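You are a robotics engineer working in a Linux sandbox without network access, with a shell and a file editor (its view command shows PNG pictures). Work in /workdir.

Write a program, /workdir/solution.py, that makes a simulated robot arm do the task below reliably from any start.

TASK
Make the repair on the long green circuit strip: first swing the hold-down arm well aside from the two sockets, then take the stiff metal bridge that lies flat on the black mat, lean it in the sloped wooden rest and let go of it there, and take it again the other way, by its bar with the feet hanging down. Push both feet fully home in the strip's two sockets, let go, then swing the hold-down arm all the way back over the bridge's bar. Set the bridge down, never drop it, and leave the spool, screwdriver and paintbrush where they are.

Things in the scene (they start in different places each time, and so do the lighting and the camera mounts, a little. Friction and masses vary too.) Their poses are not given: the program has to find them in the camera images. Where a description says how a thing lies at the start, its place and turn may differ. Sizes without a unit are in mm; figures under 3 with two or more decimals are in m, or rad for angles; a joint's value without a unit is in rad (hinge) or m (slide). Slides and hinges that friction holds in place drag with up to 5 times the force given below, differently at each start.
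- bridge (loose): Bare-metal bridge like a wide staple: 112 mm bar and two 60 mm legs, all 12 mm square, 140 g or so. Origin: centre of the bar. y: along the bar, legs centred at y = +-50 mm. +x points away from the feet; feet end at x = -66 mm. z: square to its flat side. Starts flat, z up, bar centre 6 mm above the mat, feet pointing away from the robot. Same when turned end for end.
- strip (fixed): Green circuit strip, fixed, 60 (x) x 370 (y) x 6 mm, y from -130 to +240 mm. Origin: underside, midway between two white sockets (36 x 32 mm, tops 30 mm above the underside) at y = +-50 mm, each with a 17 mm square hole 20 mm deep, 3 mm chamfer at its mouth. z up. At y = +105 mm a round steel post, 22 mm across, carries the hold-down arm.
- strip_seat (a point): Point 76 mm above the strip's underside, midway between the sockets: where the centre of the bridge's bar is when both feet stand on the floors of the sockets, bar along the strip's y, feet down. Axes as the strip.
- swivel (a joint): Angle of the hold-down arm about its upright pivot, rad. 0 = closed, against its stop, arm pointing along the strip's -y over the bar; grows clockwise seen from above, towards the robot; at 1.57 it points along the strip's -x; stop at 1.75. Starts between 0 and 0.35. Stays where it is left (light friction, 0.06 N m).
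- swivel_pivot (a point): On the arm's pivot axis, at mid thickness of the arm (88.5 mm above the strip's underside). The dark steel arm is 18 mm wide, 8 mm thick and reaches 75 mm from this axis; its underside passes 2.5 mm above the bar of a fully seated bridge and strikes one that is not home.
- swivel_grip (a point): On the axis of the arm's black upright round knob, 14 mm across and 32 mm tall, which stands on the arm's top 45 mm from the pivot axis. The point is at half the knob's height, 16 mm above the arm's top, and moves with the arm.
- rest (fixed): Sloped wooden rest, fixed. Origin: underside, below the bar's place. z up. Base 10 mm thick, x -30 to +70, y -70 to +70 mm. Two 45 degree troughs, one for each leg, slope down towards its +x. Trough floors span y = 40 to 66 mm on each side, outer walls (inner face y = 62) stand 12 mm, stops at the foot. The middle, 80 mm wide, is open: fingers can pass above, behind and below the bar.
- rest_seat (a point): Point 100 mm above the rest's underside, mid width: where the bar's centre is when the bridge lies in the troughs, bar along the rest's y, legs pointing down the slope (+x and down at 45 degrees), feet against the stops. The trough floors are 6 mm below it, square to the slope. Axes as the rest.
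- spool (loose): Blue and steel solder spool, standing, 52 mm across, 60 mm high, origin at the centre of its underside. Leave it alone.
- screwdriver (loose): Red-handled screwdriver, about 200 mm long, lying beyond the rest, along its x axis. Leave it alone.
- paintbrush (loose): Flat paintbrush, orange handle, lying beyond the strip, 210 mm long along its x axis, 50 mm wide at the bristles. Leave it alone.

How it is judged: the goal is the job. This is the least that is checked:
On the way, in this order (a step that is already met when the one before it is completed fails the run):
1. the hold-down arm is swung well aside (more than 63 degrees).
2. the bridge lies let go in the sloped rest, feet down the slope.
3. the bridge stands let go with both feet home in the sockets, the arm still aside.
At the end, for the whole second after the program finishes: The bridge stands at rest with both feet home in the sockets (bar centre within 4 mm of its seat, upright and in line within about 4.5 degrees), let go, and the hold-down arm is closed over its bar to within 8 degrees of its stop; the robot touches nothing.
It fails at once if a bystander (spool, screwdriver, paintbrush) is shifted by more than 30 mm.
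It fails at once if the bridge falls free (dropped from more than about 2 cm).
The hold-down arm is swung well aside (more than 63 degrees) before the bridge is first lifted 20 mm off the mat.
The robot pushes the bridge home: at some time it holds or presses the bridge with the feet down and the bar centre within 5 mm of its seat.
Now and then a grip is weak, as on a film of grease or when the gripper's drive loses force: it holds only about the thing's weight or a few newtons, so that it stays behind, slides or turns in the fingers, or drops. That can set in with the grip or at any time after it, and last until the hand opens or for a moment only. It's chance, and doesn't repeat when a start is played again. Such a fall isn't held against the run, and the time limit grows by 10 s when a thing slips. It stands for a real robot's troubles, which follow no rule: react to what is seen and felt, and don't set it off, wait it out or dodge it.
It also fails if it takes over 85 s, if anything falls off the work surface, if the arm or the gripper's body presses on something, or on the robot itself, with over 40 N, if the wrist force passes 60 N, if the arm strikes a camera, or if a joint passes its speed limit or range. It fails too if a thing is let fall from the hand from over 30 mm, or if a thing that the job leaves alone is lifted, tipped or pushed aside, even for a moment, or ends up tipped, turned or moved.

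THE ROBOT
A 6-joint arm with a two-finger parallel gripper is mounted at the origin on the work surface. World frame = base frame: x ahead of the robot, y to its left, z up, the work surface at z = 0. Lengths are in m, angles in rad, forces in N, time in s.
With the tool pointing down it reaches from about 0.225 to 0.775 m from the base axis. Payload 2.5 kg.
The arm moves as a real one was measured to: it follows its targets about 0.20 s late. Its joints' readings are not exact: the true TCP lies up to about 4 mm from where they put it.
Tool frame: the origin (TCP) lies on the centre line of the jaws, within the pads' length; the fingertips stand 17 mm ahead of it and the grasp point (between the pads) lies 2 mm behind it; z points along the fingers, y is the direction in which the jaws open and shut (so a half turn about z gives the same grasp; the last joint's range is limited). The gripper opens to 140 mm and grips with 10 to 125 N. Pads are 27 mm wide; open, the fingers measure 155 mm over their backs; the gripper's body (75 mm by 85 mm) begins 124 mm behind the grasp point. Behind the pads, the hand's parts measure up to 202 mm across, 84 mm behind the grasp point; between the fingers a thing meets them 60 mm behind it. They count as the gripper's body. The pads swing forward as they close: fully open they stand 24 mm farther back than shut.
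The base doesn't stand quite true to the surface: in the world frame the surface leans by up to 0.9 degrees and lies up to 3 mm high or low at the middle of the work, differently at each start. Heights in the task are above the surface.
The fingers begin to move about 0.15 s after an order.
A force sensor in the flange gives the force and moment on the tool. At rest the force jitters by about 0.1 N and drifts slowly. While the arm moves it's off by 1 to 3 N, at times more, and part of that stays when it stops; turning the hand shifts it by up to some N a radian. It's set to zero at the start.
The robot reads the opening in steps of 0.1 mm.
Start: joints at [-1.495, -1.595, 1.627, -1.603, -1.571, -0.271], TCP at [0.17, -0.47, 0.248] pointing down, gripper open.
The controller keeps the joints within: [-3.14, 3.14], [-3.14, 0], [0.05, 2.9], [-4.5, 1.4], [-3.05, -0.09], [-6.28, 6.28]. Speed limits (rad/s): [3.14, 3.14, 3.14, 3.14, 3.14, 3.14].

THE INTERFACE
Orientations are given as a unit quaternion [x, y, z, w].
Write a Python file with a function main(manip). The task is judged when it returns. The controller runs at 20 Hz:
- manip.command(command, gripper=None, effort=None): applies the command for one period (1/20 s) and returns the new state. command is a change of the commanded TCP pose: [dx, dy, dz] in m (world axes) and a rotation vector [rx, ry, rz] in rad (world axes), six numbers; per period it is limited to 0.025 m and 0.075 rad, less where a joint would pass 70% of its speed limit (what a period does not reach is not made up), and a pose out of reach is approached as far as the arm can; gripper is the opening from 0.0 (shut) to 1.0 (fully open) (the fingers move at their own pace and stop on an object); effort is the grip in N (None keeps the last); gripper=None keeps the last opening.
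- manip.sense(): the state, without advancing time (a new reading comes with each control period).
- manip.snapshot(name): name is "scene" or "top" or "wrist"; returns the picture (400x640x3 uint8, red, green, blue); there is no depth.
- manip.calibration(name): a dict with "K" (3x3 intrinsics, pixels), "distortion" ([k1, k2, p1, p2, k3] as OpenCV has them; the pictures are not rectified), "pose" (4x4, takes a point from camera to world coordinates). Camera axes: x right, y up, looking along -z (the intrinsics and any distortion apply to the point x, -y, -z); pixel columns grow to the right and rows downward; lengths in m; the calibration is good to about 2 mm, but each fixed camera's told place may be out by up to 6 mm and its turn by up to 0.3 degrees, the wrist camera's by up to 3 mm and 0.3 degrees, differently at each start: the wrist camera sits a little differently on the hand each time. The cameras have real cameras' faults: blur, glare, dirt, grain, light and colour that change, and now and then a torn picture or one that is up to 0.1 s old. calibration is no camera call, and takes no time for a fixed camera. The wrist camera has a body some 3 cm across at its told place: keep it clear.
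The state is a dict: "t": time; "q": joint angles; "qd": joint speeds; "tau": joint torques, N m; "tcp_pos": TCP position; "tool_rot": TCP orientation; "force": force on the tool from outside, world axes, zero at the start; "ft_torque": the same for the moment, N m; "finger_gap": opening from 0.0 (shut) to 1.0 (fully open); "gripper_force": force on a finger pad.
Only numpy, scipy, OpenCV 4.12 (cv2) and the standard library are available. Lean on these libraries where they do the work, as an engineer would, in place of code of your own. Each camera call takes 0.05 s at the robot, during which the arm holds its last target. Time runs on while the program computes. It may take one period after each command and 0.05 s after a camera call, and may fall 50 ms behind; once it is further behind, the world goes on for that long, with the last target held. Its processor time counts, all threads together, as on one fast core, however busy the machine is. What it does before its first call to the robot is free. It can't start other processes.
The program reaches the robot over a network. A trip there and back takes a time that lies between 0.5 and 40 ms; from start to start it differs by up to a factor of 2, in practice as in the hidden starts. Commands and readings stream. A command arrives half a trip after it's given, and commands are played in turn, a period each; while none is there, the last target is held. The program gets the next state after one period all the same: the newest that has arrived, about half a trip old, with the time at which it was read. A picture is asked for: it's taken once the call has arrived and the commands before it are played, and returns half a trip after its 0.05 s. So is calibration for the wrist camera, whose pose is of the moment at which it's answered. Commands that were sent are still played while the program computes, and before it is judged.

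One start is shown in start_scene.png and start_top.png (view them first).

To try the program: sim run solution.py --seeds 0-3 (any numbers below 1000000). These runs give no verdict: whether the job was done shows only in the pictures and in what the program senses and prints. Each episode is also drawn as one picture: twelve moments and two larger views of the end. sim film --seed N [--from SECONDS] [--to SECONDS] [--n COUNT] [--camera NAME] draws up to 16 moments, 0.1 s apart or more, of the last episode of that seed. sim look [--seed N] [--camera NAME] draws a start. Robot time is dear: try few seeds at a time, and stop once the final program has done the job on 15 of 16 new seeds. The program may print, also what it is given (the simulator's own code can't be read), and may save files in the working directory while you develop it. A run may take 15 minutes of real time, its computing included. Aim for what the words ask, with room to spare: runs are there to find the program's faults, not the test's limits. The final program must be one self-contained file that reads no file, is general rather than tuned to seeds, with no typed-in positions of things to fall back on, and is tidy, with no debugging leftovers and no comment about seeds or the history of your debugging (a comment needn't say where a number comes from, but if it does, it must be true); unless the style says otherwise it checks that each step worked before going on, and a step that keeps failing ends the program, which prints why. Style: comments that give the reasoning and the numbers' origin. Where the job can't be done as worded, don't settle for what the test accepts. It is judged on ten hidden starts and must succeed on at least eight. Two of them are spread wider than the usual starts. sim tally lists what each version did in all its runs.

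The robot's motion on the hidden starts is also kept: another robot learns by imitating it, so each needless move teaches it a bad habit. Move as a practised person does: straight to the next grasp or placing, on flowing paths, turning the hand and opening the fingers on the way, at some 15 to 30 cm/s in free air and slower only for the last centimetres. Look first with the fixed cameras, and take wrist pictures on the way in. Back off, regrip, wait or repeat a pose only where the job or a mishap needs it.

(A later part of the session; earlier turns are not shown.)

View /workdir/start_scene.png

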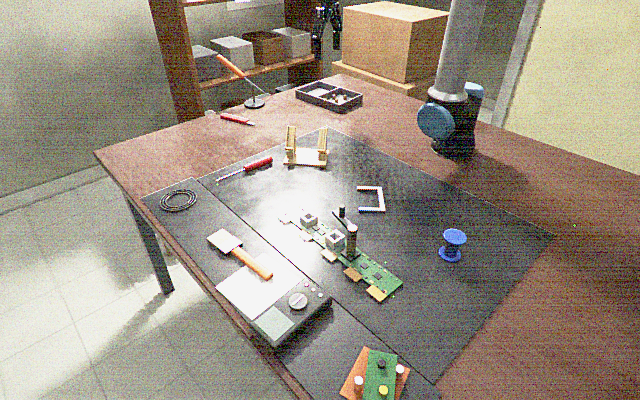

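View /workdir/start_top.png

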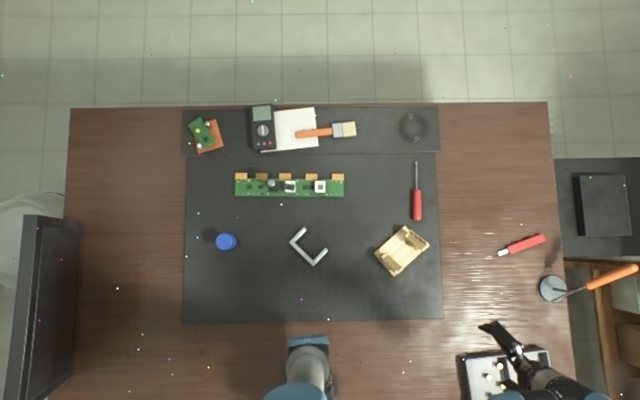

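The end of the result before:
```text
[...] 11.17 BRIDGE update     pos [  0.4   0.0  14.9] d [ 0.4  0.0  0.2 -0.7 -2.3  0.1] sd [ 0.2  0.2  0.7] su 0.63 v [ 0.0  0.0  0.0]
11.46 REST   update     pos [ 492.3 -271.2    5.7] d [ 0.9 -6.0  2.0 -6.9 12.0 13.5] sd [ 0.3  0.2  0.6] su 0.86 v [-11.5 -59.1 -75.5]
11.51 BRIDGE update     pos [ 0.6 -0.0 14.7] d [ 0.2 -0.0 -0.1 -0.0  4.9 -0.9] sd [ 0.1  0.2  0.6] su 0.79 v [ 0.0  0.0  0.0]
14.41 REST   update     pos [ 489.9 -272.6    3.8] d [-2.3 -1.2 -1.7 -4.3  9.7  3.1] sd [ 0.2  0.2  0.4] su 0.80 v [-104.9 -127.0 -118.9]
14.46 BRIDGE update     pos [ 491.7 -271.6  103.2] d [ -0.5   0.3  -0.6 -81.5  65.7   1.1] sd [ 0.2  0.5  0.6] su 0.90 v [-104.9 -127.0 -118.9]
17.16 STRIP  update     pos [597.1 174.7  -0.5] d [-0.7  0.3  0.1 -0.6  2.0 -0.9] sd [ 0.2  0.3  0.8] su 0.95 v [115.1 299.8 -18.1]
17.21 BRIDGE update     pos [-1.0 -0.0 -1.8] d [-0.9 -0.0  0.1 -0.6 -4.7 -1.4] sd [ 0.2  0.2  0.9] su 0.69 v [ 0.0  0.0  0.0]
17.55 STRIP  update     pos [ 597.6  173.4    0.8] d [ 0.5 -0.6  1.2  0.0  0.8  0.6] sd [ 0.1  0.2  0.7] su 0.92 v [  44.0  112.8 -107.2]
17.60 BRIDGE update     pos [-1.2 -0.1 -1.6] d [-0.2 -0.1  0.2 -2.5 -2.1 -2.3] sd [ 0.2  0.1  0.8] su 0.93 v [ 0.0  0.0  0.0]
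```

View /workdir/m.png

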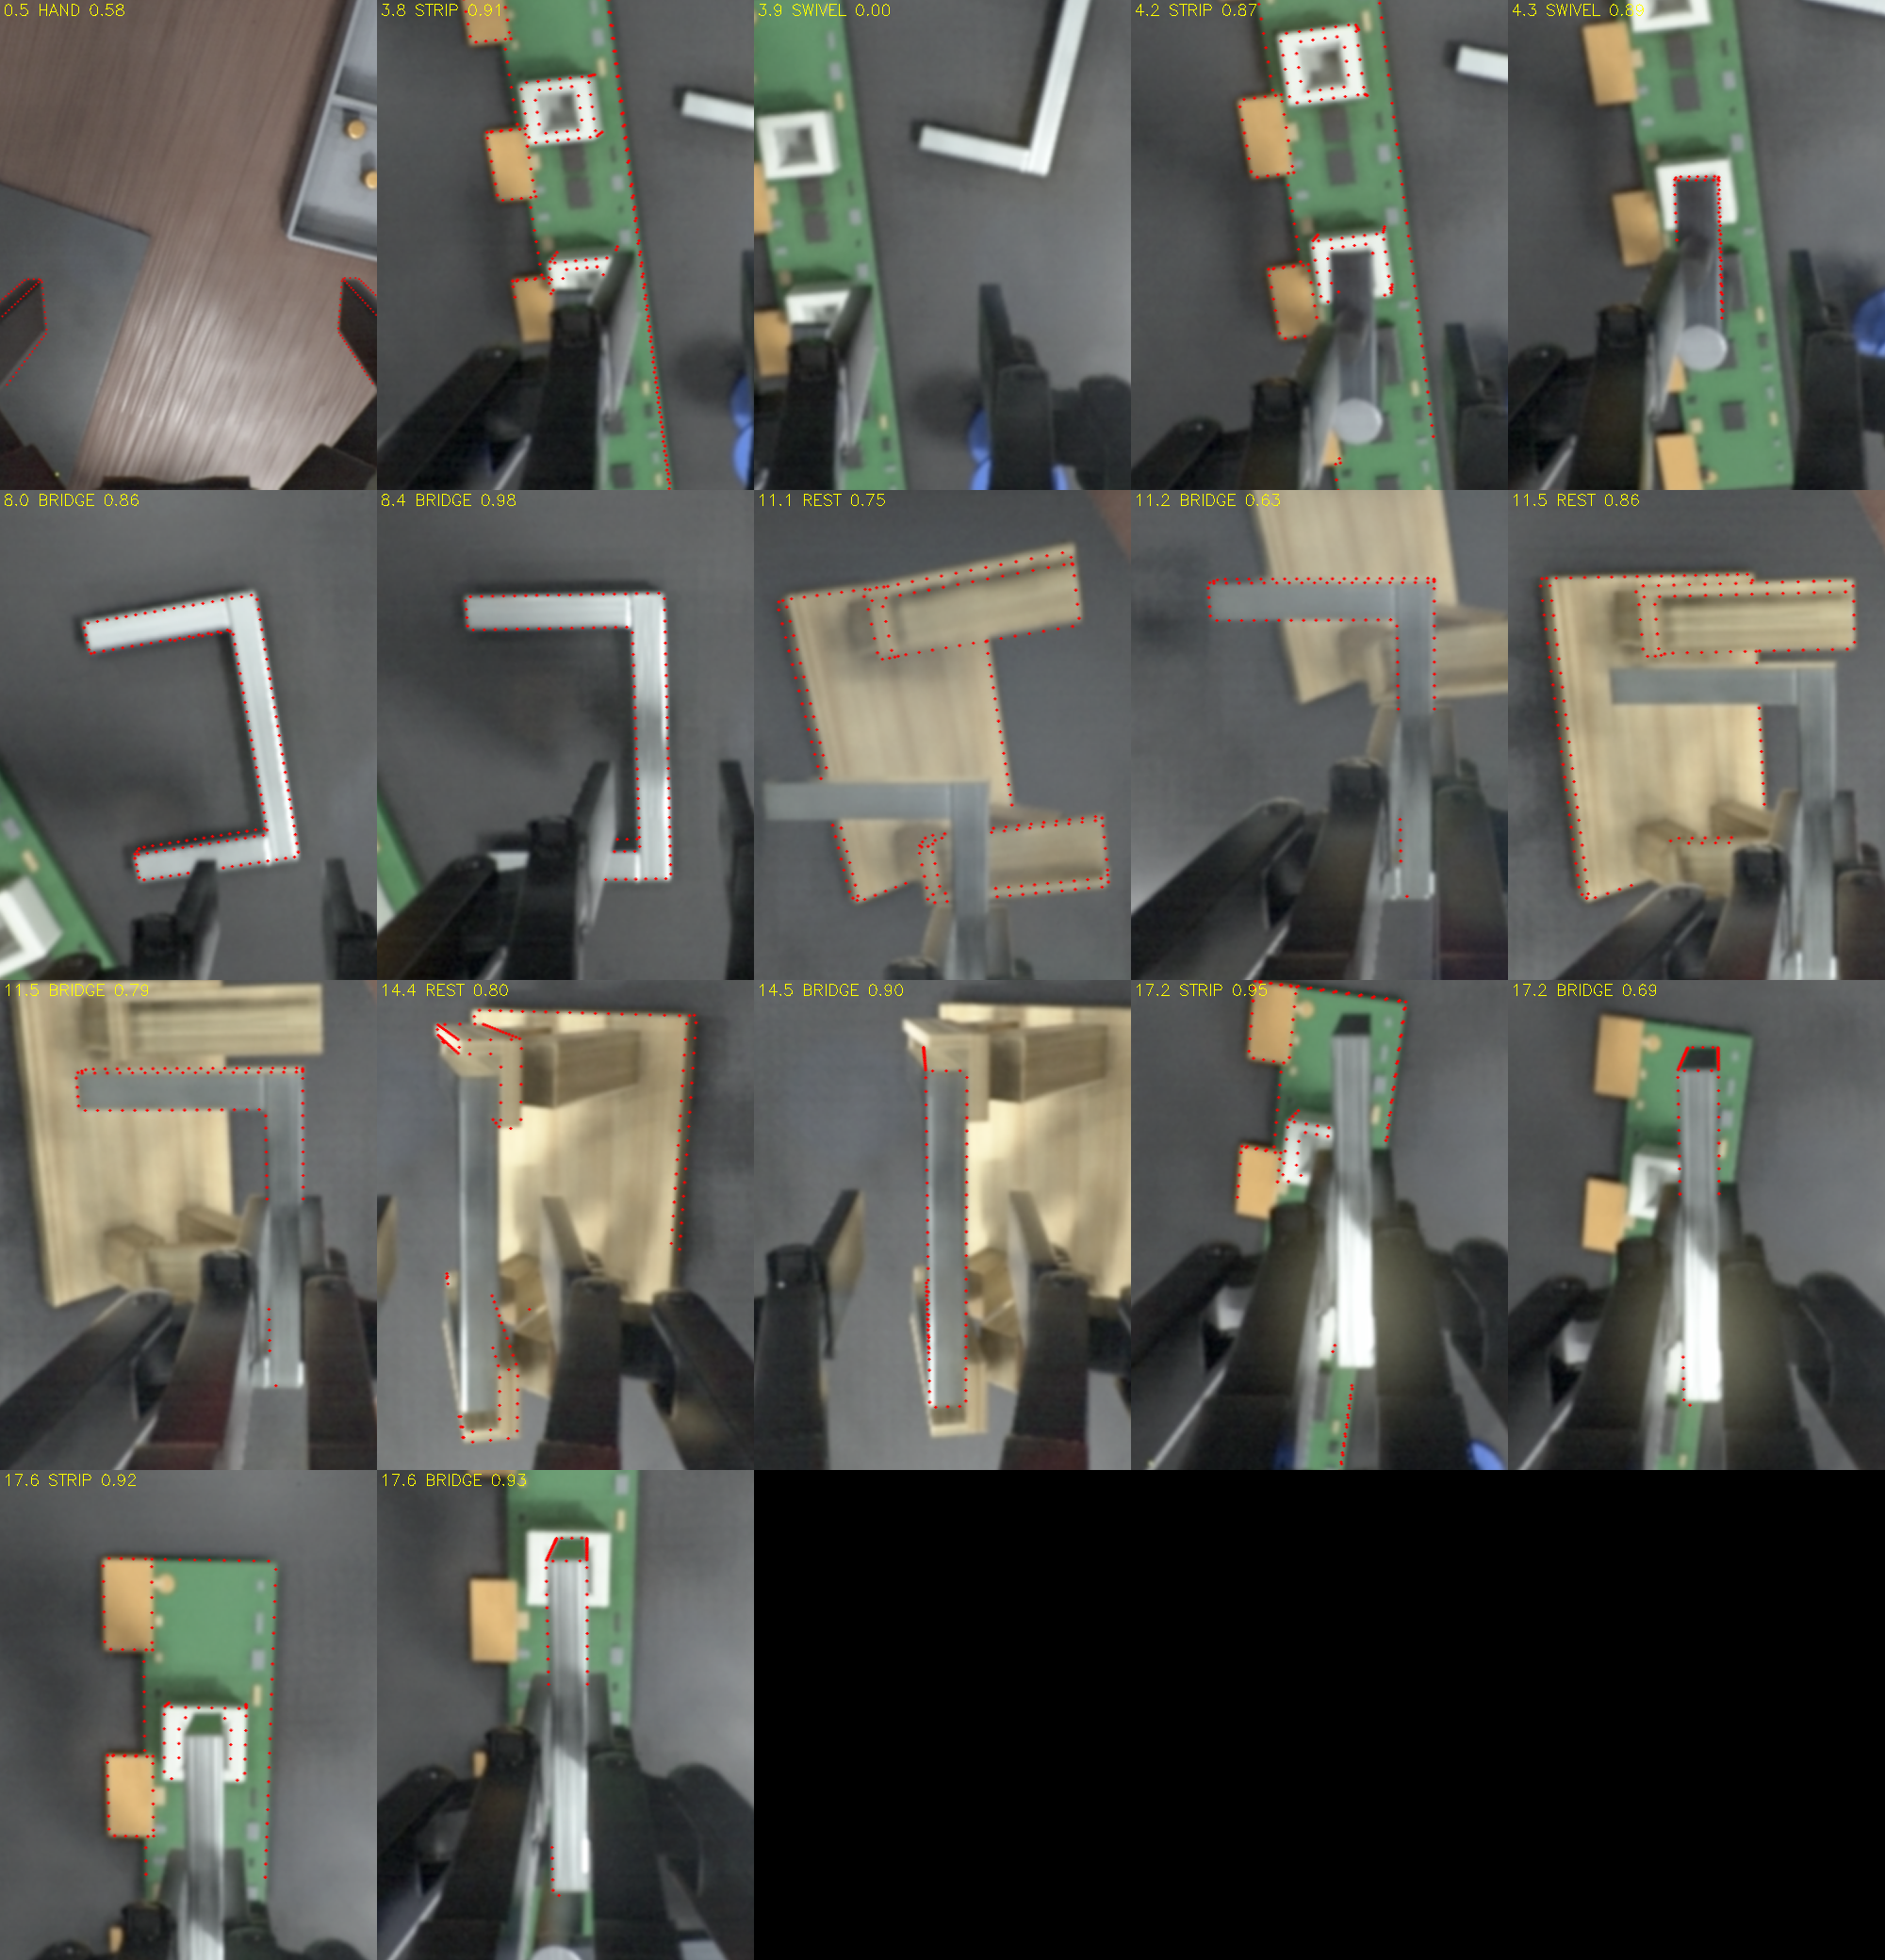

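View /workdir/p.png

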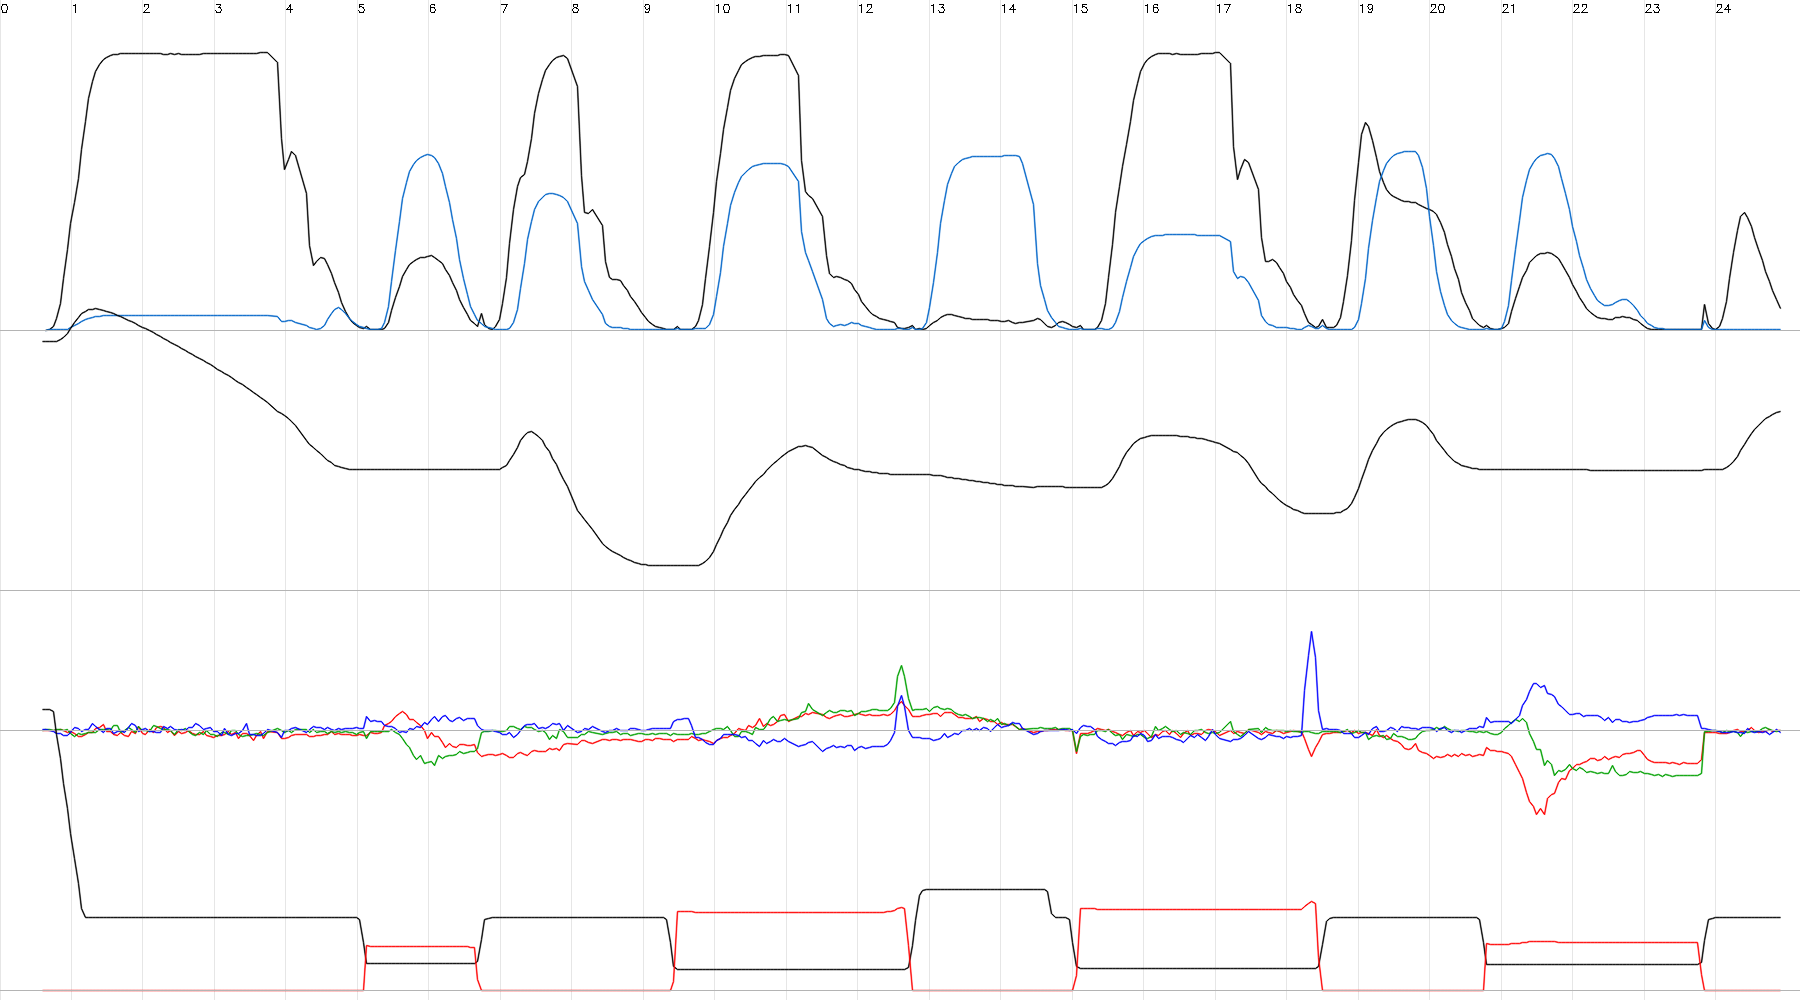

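```bash
cd /workdir; python3 an.py - s 12.2 13.0; python3 an.py - s 14.6 15.6 ; python3 an.py - s 17.9 18.7; python3 an.py - s 20.6 24
```

View /workdir/pics/film_6_1.png

```text
data/r_2142021.pkl [('survey', 0.025), ('swing_aside', 0.5417), ('pick_flat', 6.7333), ('lay_in_rest', 9.525), ('regrip', 12.7583), ('insert', 15.1583), ('swing_closed', 18.5)]
12.21 [ 499.8 -262.4  117.7] v  15 F [ 3.7  5.0 -4.0] M [ 142.1 -113.8    8.8] gap 10.3/0 gf 26.0
12.26 [ 499.5 -262.8  117.3] v  13 F [ 3.6  5.2 -4.1] M [ 142.0 -114.2    7.3] gap 10.3/0 gf 26.0
12.31 [ 499.3 -263.2  116.9] v  12 F [ 3.7  4.9 -4.0] M [ 143.0 -114.2    7.5] gap 10.3/0 gf 26.0
12.36 [ 499.1 -263.5  116.5] v  10 F [ 3.8  4.9 -4.1] M [ 143.5 -114.9    6.9] gap 10.3/0 gf 26.0
12.41 [ 498.9 -263.8  116.2] v  10 F [ 3.6  4.8 -3.6] M [ 142.0 -112.8    6.4] gap 10.3/0 gf 26.0
12.46 [ 498.7 -264.1  115.9] v   9 F [ 4.0  5.5 -2.7] M [ 148.4 -109.3    2.5] gap 10.3/0 gf 26.1
12.51 [ 498.6 -264.3  115.6] v   8 F [ 4.9  7.0 -0.6] M [152.8 -96.4 -11.1] gap 10.3/0 gf 26.3
12.56 [ 498.5 -264.4  115.5] v   3 F [  6.1  13.5   6.0] M [183.0 -13.2 -95.9] gap 10.3/50 gf 27.1
12.61 [ 498.5 -264.5  115.5] v   1 F [  7.0  16.1   8.6] M [ 194.2    0.4 -111.9] gap 10.3/50 gf 27.5
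12.66 [ 498.6 -264.4  115.5] v   1 F [  6.1  13.3   5.8] M [181.7 -24.5 -83.5] gap 10.3/50 gf 27.1
12.71 [ 498.6 -264.3  115.5] v   2 F [ 5.0  7.9 -0.1] M [164.3 -89.8 -23.8] gap 11.2/50 gf 14.8
12.76 [ 498.5 -264.5  115.5] v   4 F [ 3.3  5.0 -1.8] M [107.6 -87.3   6.8] gap 22.2/50 gf 0.0
12.81 [ 498.5 -264.5  115.5] v   0 F [ 3.4  5.1 -1.9] M [109.2 -87.2   8.6] gap 34.7/50 gf 0.0
12.86 [ 498.5 -264.4  115.5] v   1 F [ 3.4  5.0 -1.8] M [109.4 -87.7   9.1] gap 47.2/50 gf 0.0
12.91 [ 498.5 -264.4  115.5] v   1 F [ 3.7  5.0 -2.1] M [110.5 -89.5   8.5] gap 49.9/50 gf 0.0
12.96 [ 498.5 -264.4  115.4] v   2 F [ 3.9  5.3 -2.1] M [111.3 -90.2   6.6] gap 50.1/50 gf 0.0
data/r_2142021.pkl [('survey', 0.025), ('swing_aside', 0.5417), ('pick_flat', 6.7333), ('lay_in_rest', 9.525), ('regrip', 12.7583), ('insert', 15.1583), ('swing_closed', 18.5)]
14.61 [ 494.1 -269.7  103.6] v   6 F [-0.1  0.4 -0.2] M [-107.6   83.3    1.5] gap 50.1/36 gf 0.0
14.66 [ 494.2 -269.9  103.7] v   4 F [-0.1  0.3 -0.2] M [-107.0   83.6   -0.4] gap 49.0/36 gf 0.0
14.71 [ 494.2 -270.0  103.7] v   3 F [ 0.0  0.4 -0.1] M [-104.7   81.8    1.1] gap 38.3/36 gf 0.0
14.76 [ 494.0 -270.2  103.6] v   5 F [ 0.1  0.5 -0.1] M [-104.7   82.9    2.3] gap 36.1/36 gf 0.0
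14.81 [ 493.8 -270.4  103.3] v   7 F [ 0.0  0.1 -0.2] M [-106.3   81.3    3.1] gap 36.1/0 gf 0.0
14.86 [ 493.5 -270.5  103.1] v   8 F [ 0.0  0.3  0.1] M [-107.1   83.3    2.2] gap 36.1/0 gf 0.0
14.91 [ 493.3 -270.7  102.8] v   7 F [-0.2  0.4  0.1] M [-106.6   83.0    1.3] gap 36.1/0 gf 0.0
14.96 [ 493.1 -270.8  102.6] v   6 F [-0.2  0.3 -0.1] M [-106.3   82.0    1.1] gap 35.2/0 gf 0.0
15.01 [ 493.0 -270.8  102.5] v   4 F [-0.1 -0.0  0.1] M [-107.8   82.8    0.6] gap 24.0/0 gf 0.0
15.06 [ 492.9 -270.9  102.4] v   3 F [-5.8 -5.3 -0.9] M [-192.3  162.2   18.2] gap 11.6/0 gf 4.9
15.11 [ 492.8 -271.1  102.4] v   4 F [-0.8 -1.5  0.7] M [-124.1   90.0   -1.1] gap 10.7/0 gf 27.2
15.16 [ 492.8 -271.1  102.4] v   1 F [-0.8 -1.2  1.0] M [-118.3   86.2   -0.9] gap 10.7/0 gf 27.2
15.21 [ 492.8 -271.1  102.4] v   0 F [-0.8 -1.4  0.9] M [-118.2   83.0   -1.4] gap 10.7/0 gf 27.1
15.26 [ 492.8 -271.1  102.4] v   0 F [-0.6 -1.2  0.8] M [-116.1   83.2   -2.0] gap 10.7/0 gf 27.1
15.31 [ 492.8 -271.1  102.4] v   0 F [-0.0 -1.1  0.1] M [-129.9   79.7  -11.0] gap 10.7/0 gf 27.1
15.36 [ 492.7 -271.0  102.5] v   3 F [ 0.3 -0.0 -1.7] M [-135.4   99.3   -0.0] gap 10.7/0 gf 26.8
15.41 [ 492.6 -270.9  102.9] v   9 F [ 0.1 -0.1 -2.3] M [-147.0  118.1    0.7] gap 10.7/0 gf 26.8
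15.46 [ 492.6 -270.8  104.3] v  27 F [-0.1 -0.3 -2.8] M [-149.4  117.3    1.5] gap 10.7/0 gf 26.8
15.51 [ 492.6 -270.8  106.9] v  53 F [ 0.1  0.1 -3.4] M [-151.6  119.8    1.1] gap 10.7/0 gf 26.8
15.56 [ 492.7 -270.5  111.2] v  86 F [-0.4 -1.0 -3.5] M [-158.0  121.7   -1.6] gap 10.7/0 gf 26.8
data/r_2142021.pkl [('survey', 0.025), ('swing_aside', 0.5417), ('pick_flat', 6.7333), ('lay_in_rest', 9.525), ('regrip', 12.7583), ('insert', 15.1583), ('swing_closed', 18.5)]
17.90 [ 597.6  172.8   89.7] v  63 F [-0.4 -0.0 -1.7] M [-1.2 -0.0 -1.9] gap 10.7/0 gf 26.8
17.95 [ 597.7  172.9   86.9] v  56 F [-0.8 -0.2 -2.1] M [-2.2 -0.4 -0.1] gap 10.7/0 gf 26.8
18.00 [ 597.8  173.0   84.5] v  48 F [-0.7 -0.3 -1.5] M [-1.5 -0.5 -0.9] gap 10.7/0 gf 26.8
18.05 [ 597.8  173.1   82.3] v  43 F [-0.5 -0.1 -1.8] M [-1.8  1.1  0.5] gap 10.7/0 gf 26.8
18.10 [ 597.8  173.1   80.5] v  36 F [-0.2 -0.4 -1.7] M [-2.3 -0.9 -1.0] gap 10.7/0 gf 26.8
18.15 [ 597.9  173.2   79.0] v  30 F [-0.4 -0.4 -1.6] M [-2.7  0.3 -1.3] gap 10.7/0 gf 26.8
18.20 [ 597.9  173.2   77.8] v  25 F [-0.3 -0.6 -1.3] M [-2.1  0.4 -1.6] gap 10.7/0 gf 26.8
18.25 [ 598.1  173.2   77.0] v  17 F [-2.2 -0.3 10.0] M [ 1.8 65.8 -0.6] gap 10.7/0 gf 27.9
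18.30 [ 598.5  173.3   76.9] v   8 F [-4.8 -0.3 18.6] M [ -9.8 165.3   1.0] gap 10.7/36 gf 28.9
18.35 [ 598.7  173.3   76.8] v   5 F [-6.5 -0.6 24.7] M [-17.9 229.2  -1.2] gap 10.7/36 gf 29.6
18.40 [ 598.8  173.3   76.9] v   2 F [-4.4 -0.8 18.1] M [-22.0 151.5  -0.9] gap 10.7/36 gf 28.9
18.45 [ 598.6  173.3   77.0] v   4 F [-3.1 -0.9  4.8] M [-23.3  42.5  -1.4] gap 11.6/36 gf 10.8
18.50 [ 598.3  173.3   76.6] v  11 F [-1.1 -0.4  0.2] M [-0.4  1.7 -0.4] gap 22.8/36 gf 0.0
18.55 [ 598.1  173.2   76.5] v   3 F [-0.8 -0.3  0.3] M [-1.8 -1.0 -2.2] gap 34.4/36 gf 0.0
18.60 [ 598.1  173.2   76.6] v   3 F [-0.9 -0.3  0.2] M [-2.1 -0.0 -0.3] gap 35.9/36 gf 0.0
18.65 [ 598.1  173.2   76.8] v   3 F [-0.7 -0.3  0.1] M [-1.6  0.4  0.3] gap 36.1/36 gf 0.0
18.70 [ 598.1  173.2   77.0] v   5 F [-0.5 -0.4  0.1] M [-1.7 -2.2 -0.5] gap 36.1/36 gf 0.0
data/r_2142021.pkl [('survey', 0.025), ('swing_aside', 0.5417), ('pick_flat', 6.7333), ('lay_in_rest', 9.525), ('regrip', 12.7583), ('insert', 15.1583), ('swing_closed', 18.5)]
20.60 [ 535.6  266.2  121.5] v  12 F [-6.5 -0.4  0.3] M [-2.2  5.0 -4.7] gap 36.1/0 gf 0.0
20.65 [ 535.6  266.2  121.2] v   7 F [-6.3 -0.5  0.4] M [-2.5  3.2 -3.1] gap 36.1/0 gf 0.0
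20.70 [ 535.6  266.2  120.9] v   5 F [-6.2 -0.5  0.8] M [-0.7  4.9 -3.4] gap 35.2/0 gf 0.0
20.75 [ 535.6  266.2  120.8] v   3 F [-6.4 -0.6  0.6] M [-3.8  4.5 -2.6] gap 24.0/0 gf 0.0
20.80 [ 535.9  266.2  120.8] v   4 F [-4.4 -0.4  3.2] M [ 26.4 -46.8  -2.8] gap 13.0/0 gf 15.4
20.85 [ 535.9  266.2  120.8] v   1 F [-5.2 -0.8  1.8] M [ -4.6 -34.1  -2.6] gap 13.0/0 gf 15.3
20.90 [ 535.9  266.2  120.8] v   0 F [-5.2 -1.1  2.0] M [ -6.5 -30.2  -3.9] gap 13.0/0 gf 15.3
20.95 [ 535.9  266.2  120.8] v   0 F [-5.4 -1.0  2.1] M [ -6.0 -26.0  -4.3] gap 13.0/0 gf 15.3
21.00 [ 535.9  266.2  120.8] v   1 F [-5.4 -0.6  2.2] M [  0.7 -25.2  -3.7] gap 13.0/0 gf 15.3
21.05 [ 535.9  266.1  120.8] v   2 F [-5.6  0.3  2.1] M [ 32.4 -18.5  -6.0] gap 13.0/0 gf 15.3
21.10 [ 536.0  265.7  120.8] v   6 F [-5.9  1.1  2.1] M [52.6 -7.0 -4.9] gap 13.0/0 gf 15.3
21.15 [ 536.3  264.9  120.8] v  19 F [-6.7  1.8  1.7] M [64.1 23.6 -4.6] gap 13.0/0 gf 15.4
21.20 [ 536.8  263.4  120.8] v  31 F [-8.6  2.7  2.5] M [75.3 74.0 -2.2] gap 13.0/0 gf 15.4
21.25 [ 537.6  261.4  120.8] v  43 F [-10.7   2.2   3.7] M [  88.1  143.7    4.3] gap 13.0/0 gf 15.6
21.30 [ 538.7  259.0  120.8] v  53 F [-12.0   2.8   6.1] M [ 100.6  222.7   11.8] gap 13.0/0 gf 15.7
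21.35 [ 540.1  256.3  120.7] v  60 F [-15.7   1.8   7.6] M [  76.0  323.0   15.5] gap 13.0/0 gf 15.9
21.40 [ 541.7  253.4  120.7] v  67 F [-17.9  -0.9   9.7] M [  16.4  403.0   17.5] gap 13.0/0 gf 16.0
21.45 [ 543.7  250.4  120.7] v  71 F [-19.1  -2.8  11.5] M [-53.8 480.2  20.0] gap 13.0/0 gf 16.2
21.50 [ 546.0  247.5  120.6] v  74 F [-21.1  -5.0  11.7] M [-131.5  539.0   22.1] gap 13.0/0 gf 16.3
21.55 [ 548.6  244.7  120.6] v  76 F [-19.5  -4.9  10.5] M [-149.8  490.7   20.6] gap 13.0/0 gf 16.1
21.60 [ 551.5  242.2  120.5] v  77 F [-21.0  -8.8  11.2] M [-236.3  530.1   22.4] gap 13.0/0 gf 16.3
21.65 [ 554.6  239.9  120.5] v  78 F [-17.1  -7.7   9.2] M [-240.8  466.3   20.7] gap 13.0/0 gf 16.1
21.70 [ 557.9  237.9  120.4] v  76 F [-16.2  -8.6   8.8] M [-249.3  429.4   20.9] gap 13.0/0 gf 16.1
21.75 [ 561.2  236.2  120.3] v  75 F [-15.8 -11.4   8.3] M [-323.7  436.3   21.4] gap 13.0/0 gf 16.1
21.80 [ 564.4  234.7  120.2] v  71 F [-13.1 -10.1   6.4] M [-313.8  366.7   18.9] gap 13.0/0 gf 15.9
21.85 [ 567.6  233.7  120.1] v  66 F [-12.2 -10.5   5.8] M [-300.8  337.6   19.3] gap 13.0/0 gf 15.9
21.90 [ 570.4  233.0  120.2] v  59 F [-12.3 -10.0   5.0] M [-283.9  308.4   18.7] gap 13.0/0 gf 15.9
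21.95 [ 573.0  232.5  120.1] v  52 F [-10.1  -8.6   4.0] M [-266.5  284.3   21.1] gap 13.0/0 gf 15.9
22.00 [ 575.2  232.1  120.1] v  45 F [-9.7 -9.5  4.0] M [-296.0  271.6   21.3] gap 13.0/0 gf 15.9
22.05 [ 577.1  231.8  120.1] v  38 F [ -8.7 -10.2   4.1] M [-308.7  258.1   21.6] gap 13.0/0 gf 15.9
22.10 [ 578.7  231.7  120.0] v  32 F [-8.6 -9.5  4.0] M [-316.4  248.8   19.9] gap 13.0/0 gf 15.9
22.15 [ 580.0  231.5  120.0] v  27 F [-8.1 -9.9  3.4] M [-323.6  239.9   20.3] gap 13.0/0 gf 15.9
22.20 [ 581.1  231.5  120.0] v  22 F [ -7.9 -10.6   3.7] M [-330.4  229.7   20.1] gap 13.0/0 gf 15.9
22.25 [ 582.0  231.5  120.0] v  18 F [ -7.1 -10.5   3.5] M [-338.3  226.0   20.3] gap 13.0/0 gf 15.9
22.30 [ 582.8  231.5  120.0] v  15 F [ -7.2 -10.6   3.5] M [-344.7  220.8   21.3] gap 13.0/0 gf 15.9
22.35 [ 583.4  231.5  120.0] v  13 F [ -7.5 -11.0   3.5] M [-350.1  215.2   21.6] gap 13.0/0 gf 15.8
22.40 [ 584.0  231.5  120.0] v  12 F [ -7.4 -10.7   3.1] M [-357.8  211.1   21.4] gap 13.0/0 gf 15.8
22.45 [ 584.5  231.6  120.0] v  11 F [ -6.7 -10.8   2.5] M [-346.2  195.2   19.4] gap 13.0/0 gf 15.8
22.50 [ 585.0  231.6  120.0] v  10 F [ -7.3 -11.0   3.0] M [-354.2  201.4   21.0] gap 13.0/0 gf 15.8
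22.55 [ 585.5  231.6  120.0] v  10 F [-6.8 -8.8  1.9] M [-303.0  192.4   18.8] gap 13.0/0 gf 15.8
22.60 [ 586.1  231.7  119.9] v  12 F [ -6.6 -10.3   2.7] M [-354.4  189.9   18.5] gap 13.0/0 gf 15.8
22.65 [ 586.8  231.8  119.9] v  12 F [ -7.0 -11.4   2.7] M [-363.5  198.0   22.8] gap 13.0/0 gf 15.8
22.70 [ 587.4  232.0  119.9] v  13 F [ -6.1 -11.3   2.0] M [-357.3  181.4   20.7] gap 13.0/0 gf 15.8
22.75 [ 588.1  232.1  119.9] v  13 F [ -5.9 -11.2   2.2] M [-364.7  188.4   22.0] gap 13.0/0 gf 15.8
22.80 [ 588.7  232.2  119.9] v  13 F [ -5.8 -10.4   1.9] M [-350.4  172.9   20.0] gap 13.0/0 gf 15.7
22.85 [ 589.2  232.3  119.9] v  10 F [ -5.5 -10.6   2.0] M [-354.0  179.4   23.0] gap 13.0/0 gf 15.8
22.90 [ 589.6  232.4  119.9] v   9 F [ -5.0 -10.6   2.1] M [-359.0  162.9   22.0] gap 13.0/0 gf 15.7
22.95 [ 590.0  232.5  119.9] v   7 F [ -5.0 -10.3   2.4] M [-360.1  161.8   21.4] gap 13.0/0 gf 15.8
23.00 [ 590.2  232.5  119.9] v   4 F [ -6.5 -10.9   2.7] M [-371.1  195.8   20.3] gap 13.0/0 gf 15.8
23.05 [ 590.2  232.5  119.9] v   1 F [ -7.4 -10.9   3.0] M [-376.7  222.7   19.9] gap 13.0/0 gf 15.8
23.10 [ 590.2  232.5  119.9] v   1 F [ -7.9 -11.1   3.3] M [-381.9  237.5   19.4] gap 13.0/0 gf 15.9
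23.15 [ 590.2  232.5  119.9] v   0 F [ -8.2 -11.3   3.6] M [-384.0  247.4   18.1] gap 13.0/0 gf 15.9
23.20 [ 590.3  232.5  119.9] v   0 F [ -8.1 -11.2   3.6] M [-387.7  252.7   19.5] gap 13.0/0 gf 15.9
23.25 [ 590.3  232.5  119.9] v   0 F [ -8.2 -11.5   3.7] M [-387.3  254.2   18.8] gap 13.0/0 gf 15.9
23.30 [ 590.3  232.5  119.9] v   0 F [ -8.2 -11.2   3.6] M [-387.8  258.5   17.3] gap 13.0/0 gf 15.9
23.35 [ 590.3  232.5  119.9] v   0 F [ -8.4 -11.4   3.7] M [-387.1  258.8   18.5] gap 13.0/0 gf 15.9
23.40 [ 590.3  232.5  119.9] v   0 F [ -8.2 -11.5   3.7] M [-388.5  259.7   18.7] gap 13.0/0 gf 15.9
23.45 [ 590.3  232.5  119.9] v   0 F [ -8.3 -11.3   3.8] M [-387.7  260.6   18.5] gap 13.0/0 gf 15.9
23.50 [ 590.3  232.5  119.9] v   0 F [ -8.5 -11.3   3.7] M [-389.0  261.6   17.6] gap 13.0/0 gf 15.9
23.55 [ 590.3  232.5  119.9] v   0 F [ -8.2 -11.4   3.9] M [-386.8  261.2   18.2] gap 13.0/0 gf 15.9
23.60 [ 590.3  232.5  119.9] v   0 F [ -8.3 -11.5   3.7] M [-388.3  261.8   18.5] gap 13.0/0 gf 15.9
23.65 [ 590.3  232.5  119.9] v   0 F [ -8.5 -11.5   3.7] M [-388.9  260.5   18.7] gap 13.0/36 gf 15.9
23.70 [ 590.3  232.5  119.9] v   0 F [ -8.4 -11.3   3.6] M [-388.1  261.3   18.8] gap 13.0/36 gf 15.9
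23.75 [ 590.3  232.5  119.9] v   0 F [ -8.3 -11.3   3.7] M [-389.1  262.1   20.3] gap 13.0/36 gf 15.9
23.80 [ 590.3  232.5  119.9] v   0 F [ -7.3 -10.9   0.3] M [-328.2  218.9    7.3] gap 13.9/36 gf 5.2
23.85 [ 590.8  233.6  120.1] v  25 F [-0.6 -0.4  0.3] M [ 2.0  1.3  0.7] gap 24.9/36 gf 0.0
23.90 [ 590.9  233.9  120.2] v   7 F [-0.6 -0.4  0.1] M [-2.6 -1.6 -0.7] gap 35.2/36 gf 0.0
23.95 [ 590.9  234.0  120.2] v   1 F [-0.5 -0.1 -0.0] M [-1.5  0.2 -1.9] gap 35.9/36 gf 0.0
24.00 [ 590.9  234.0  120.2] v   0 F [-0.6 -0.1 -0.1] M [-2.4 -1.0 -0.5] gap 36.1/36 gf 0.0
```

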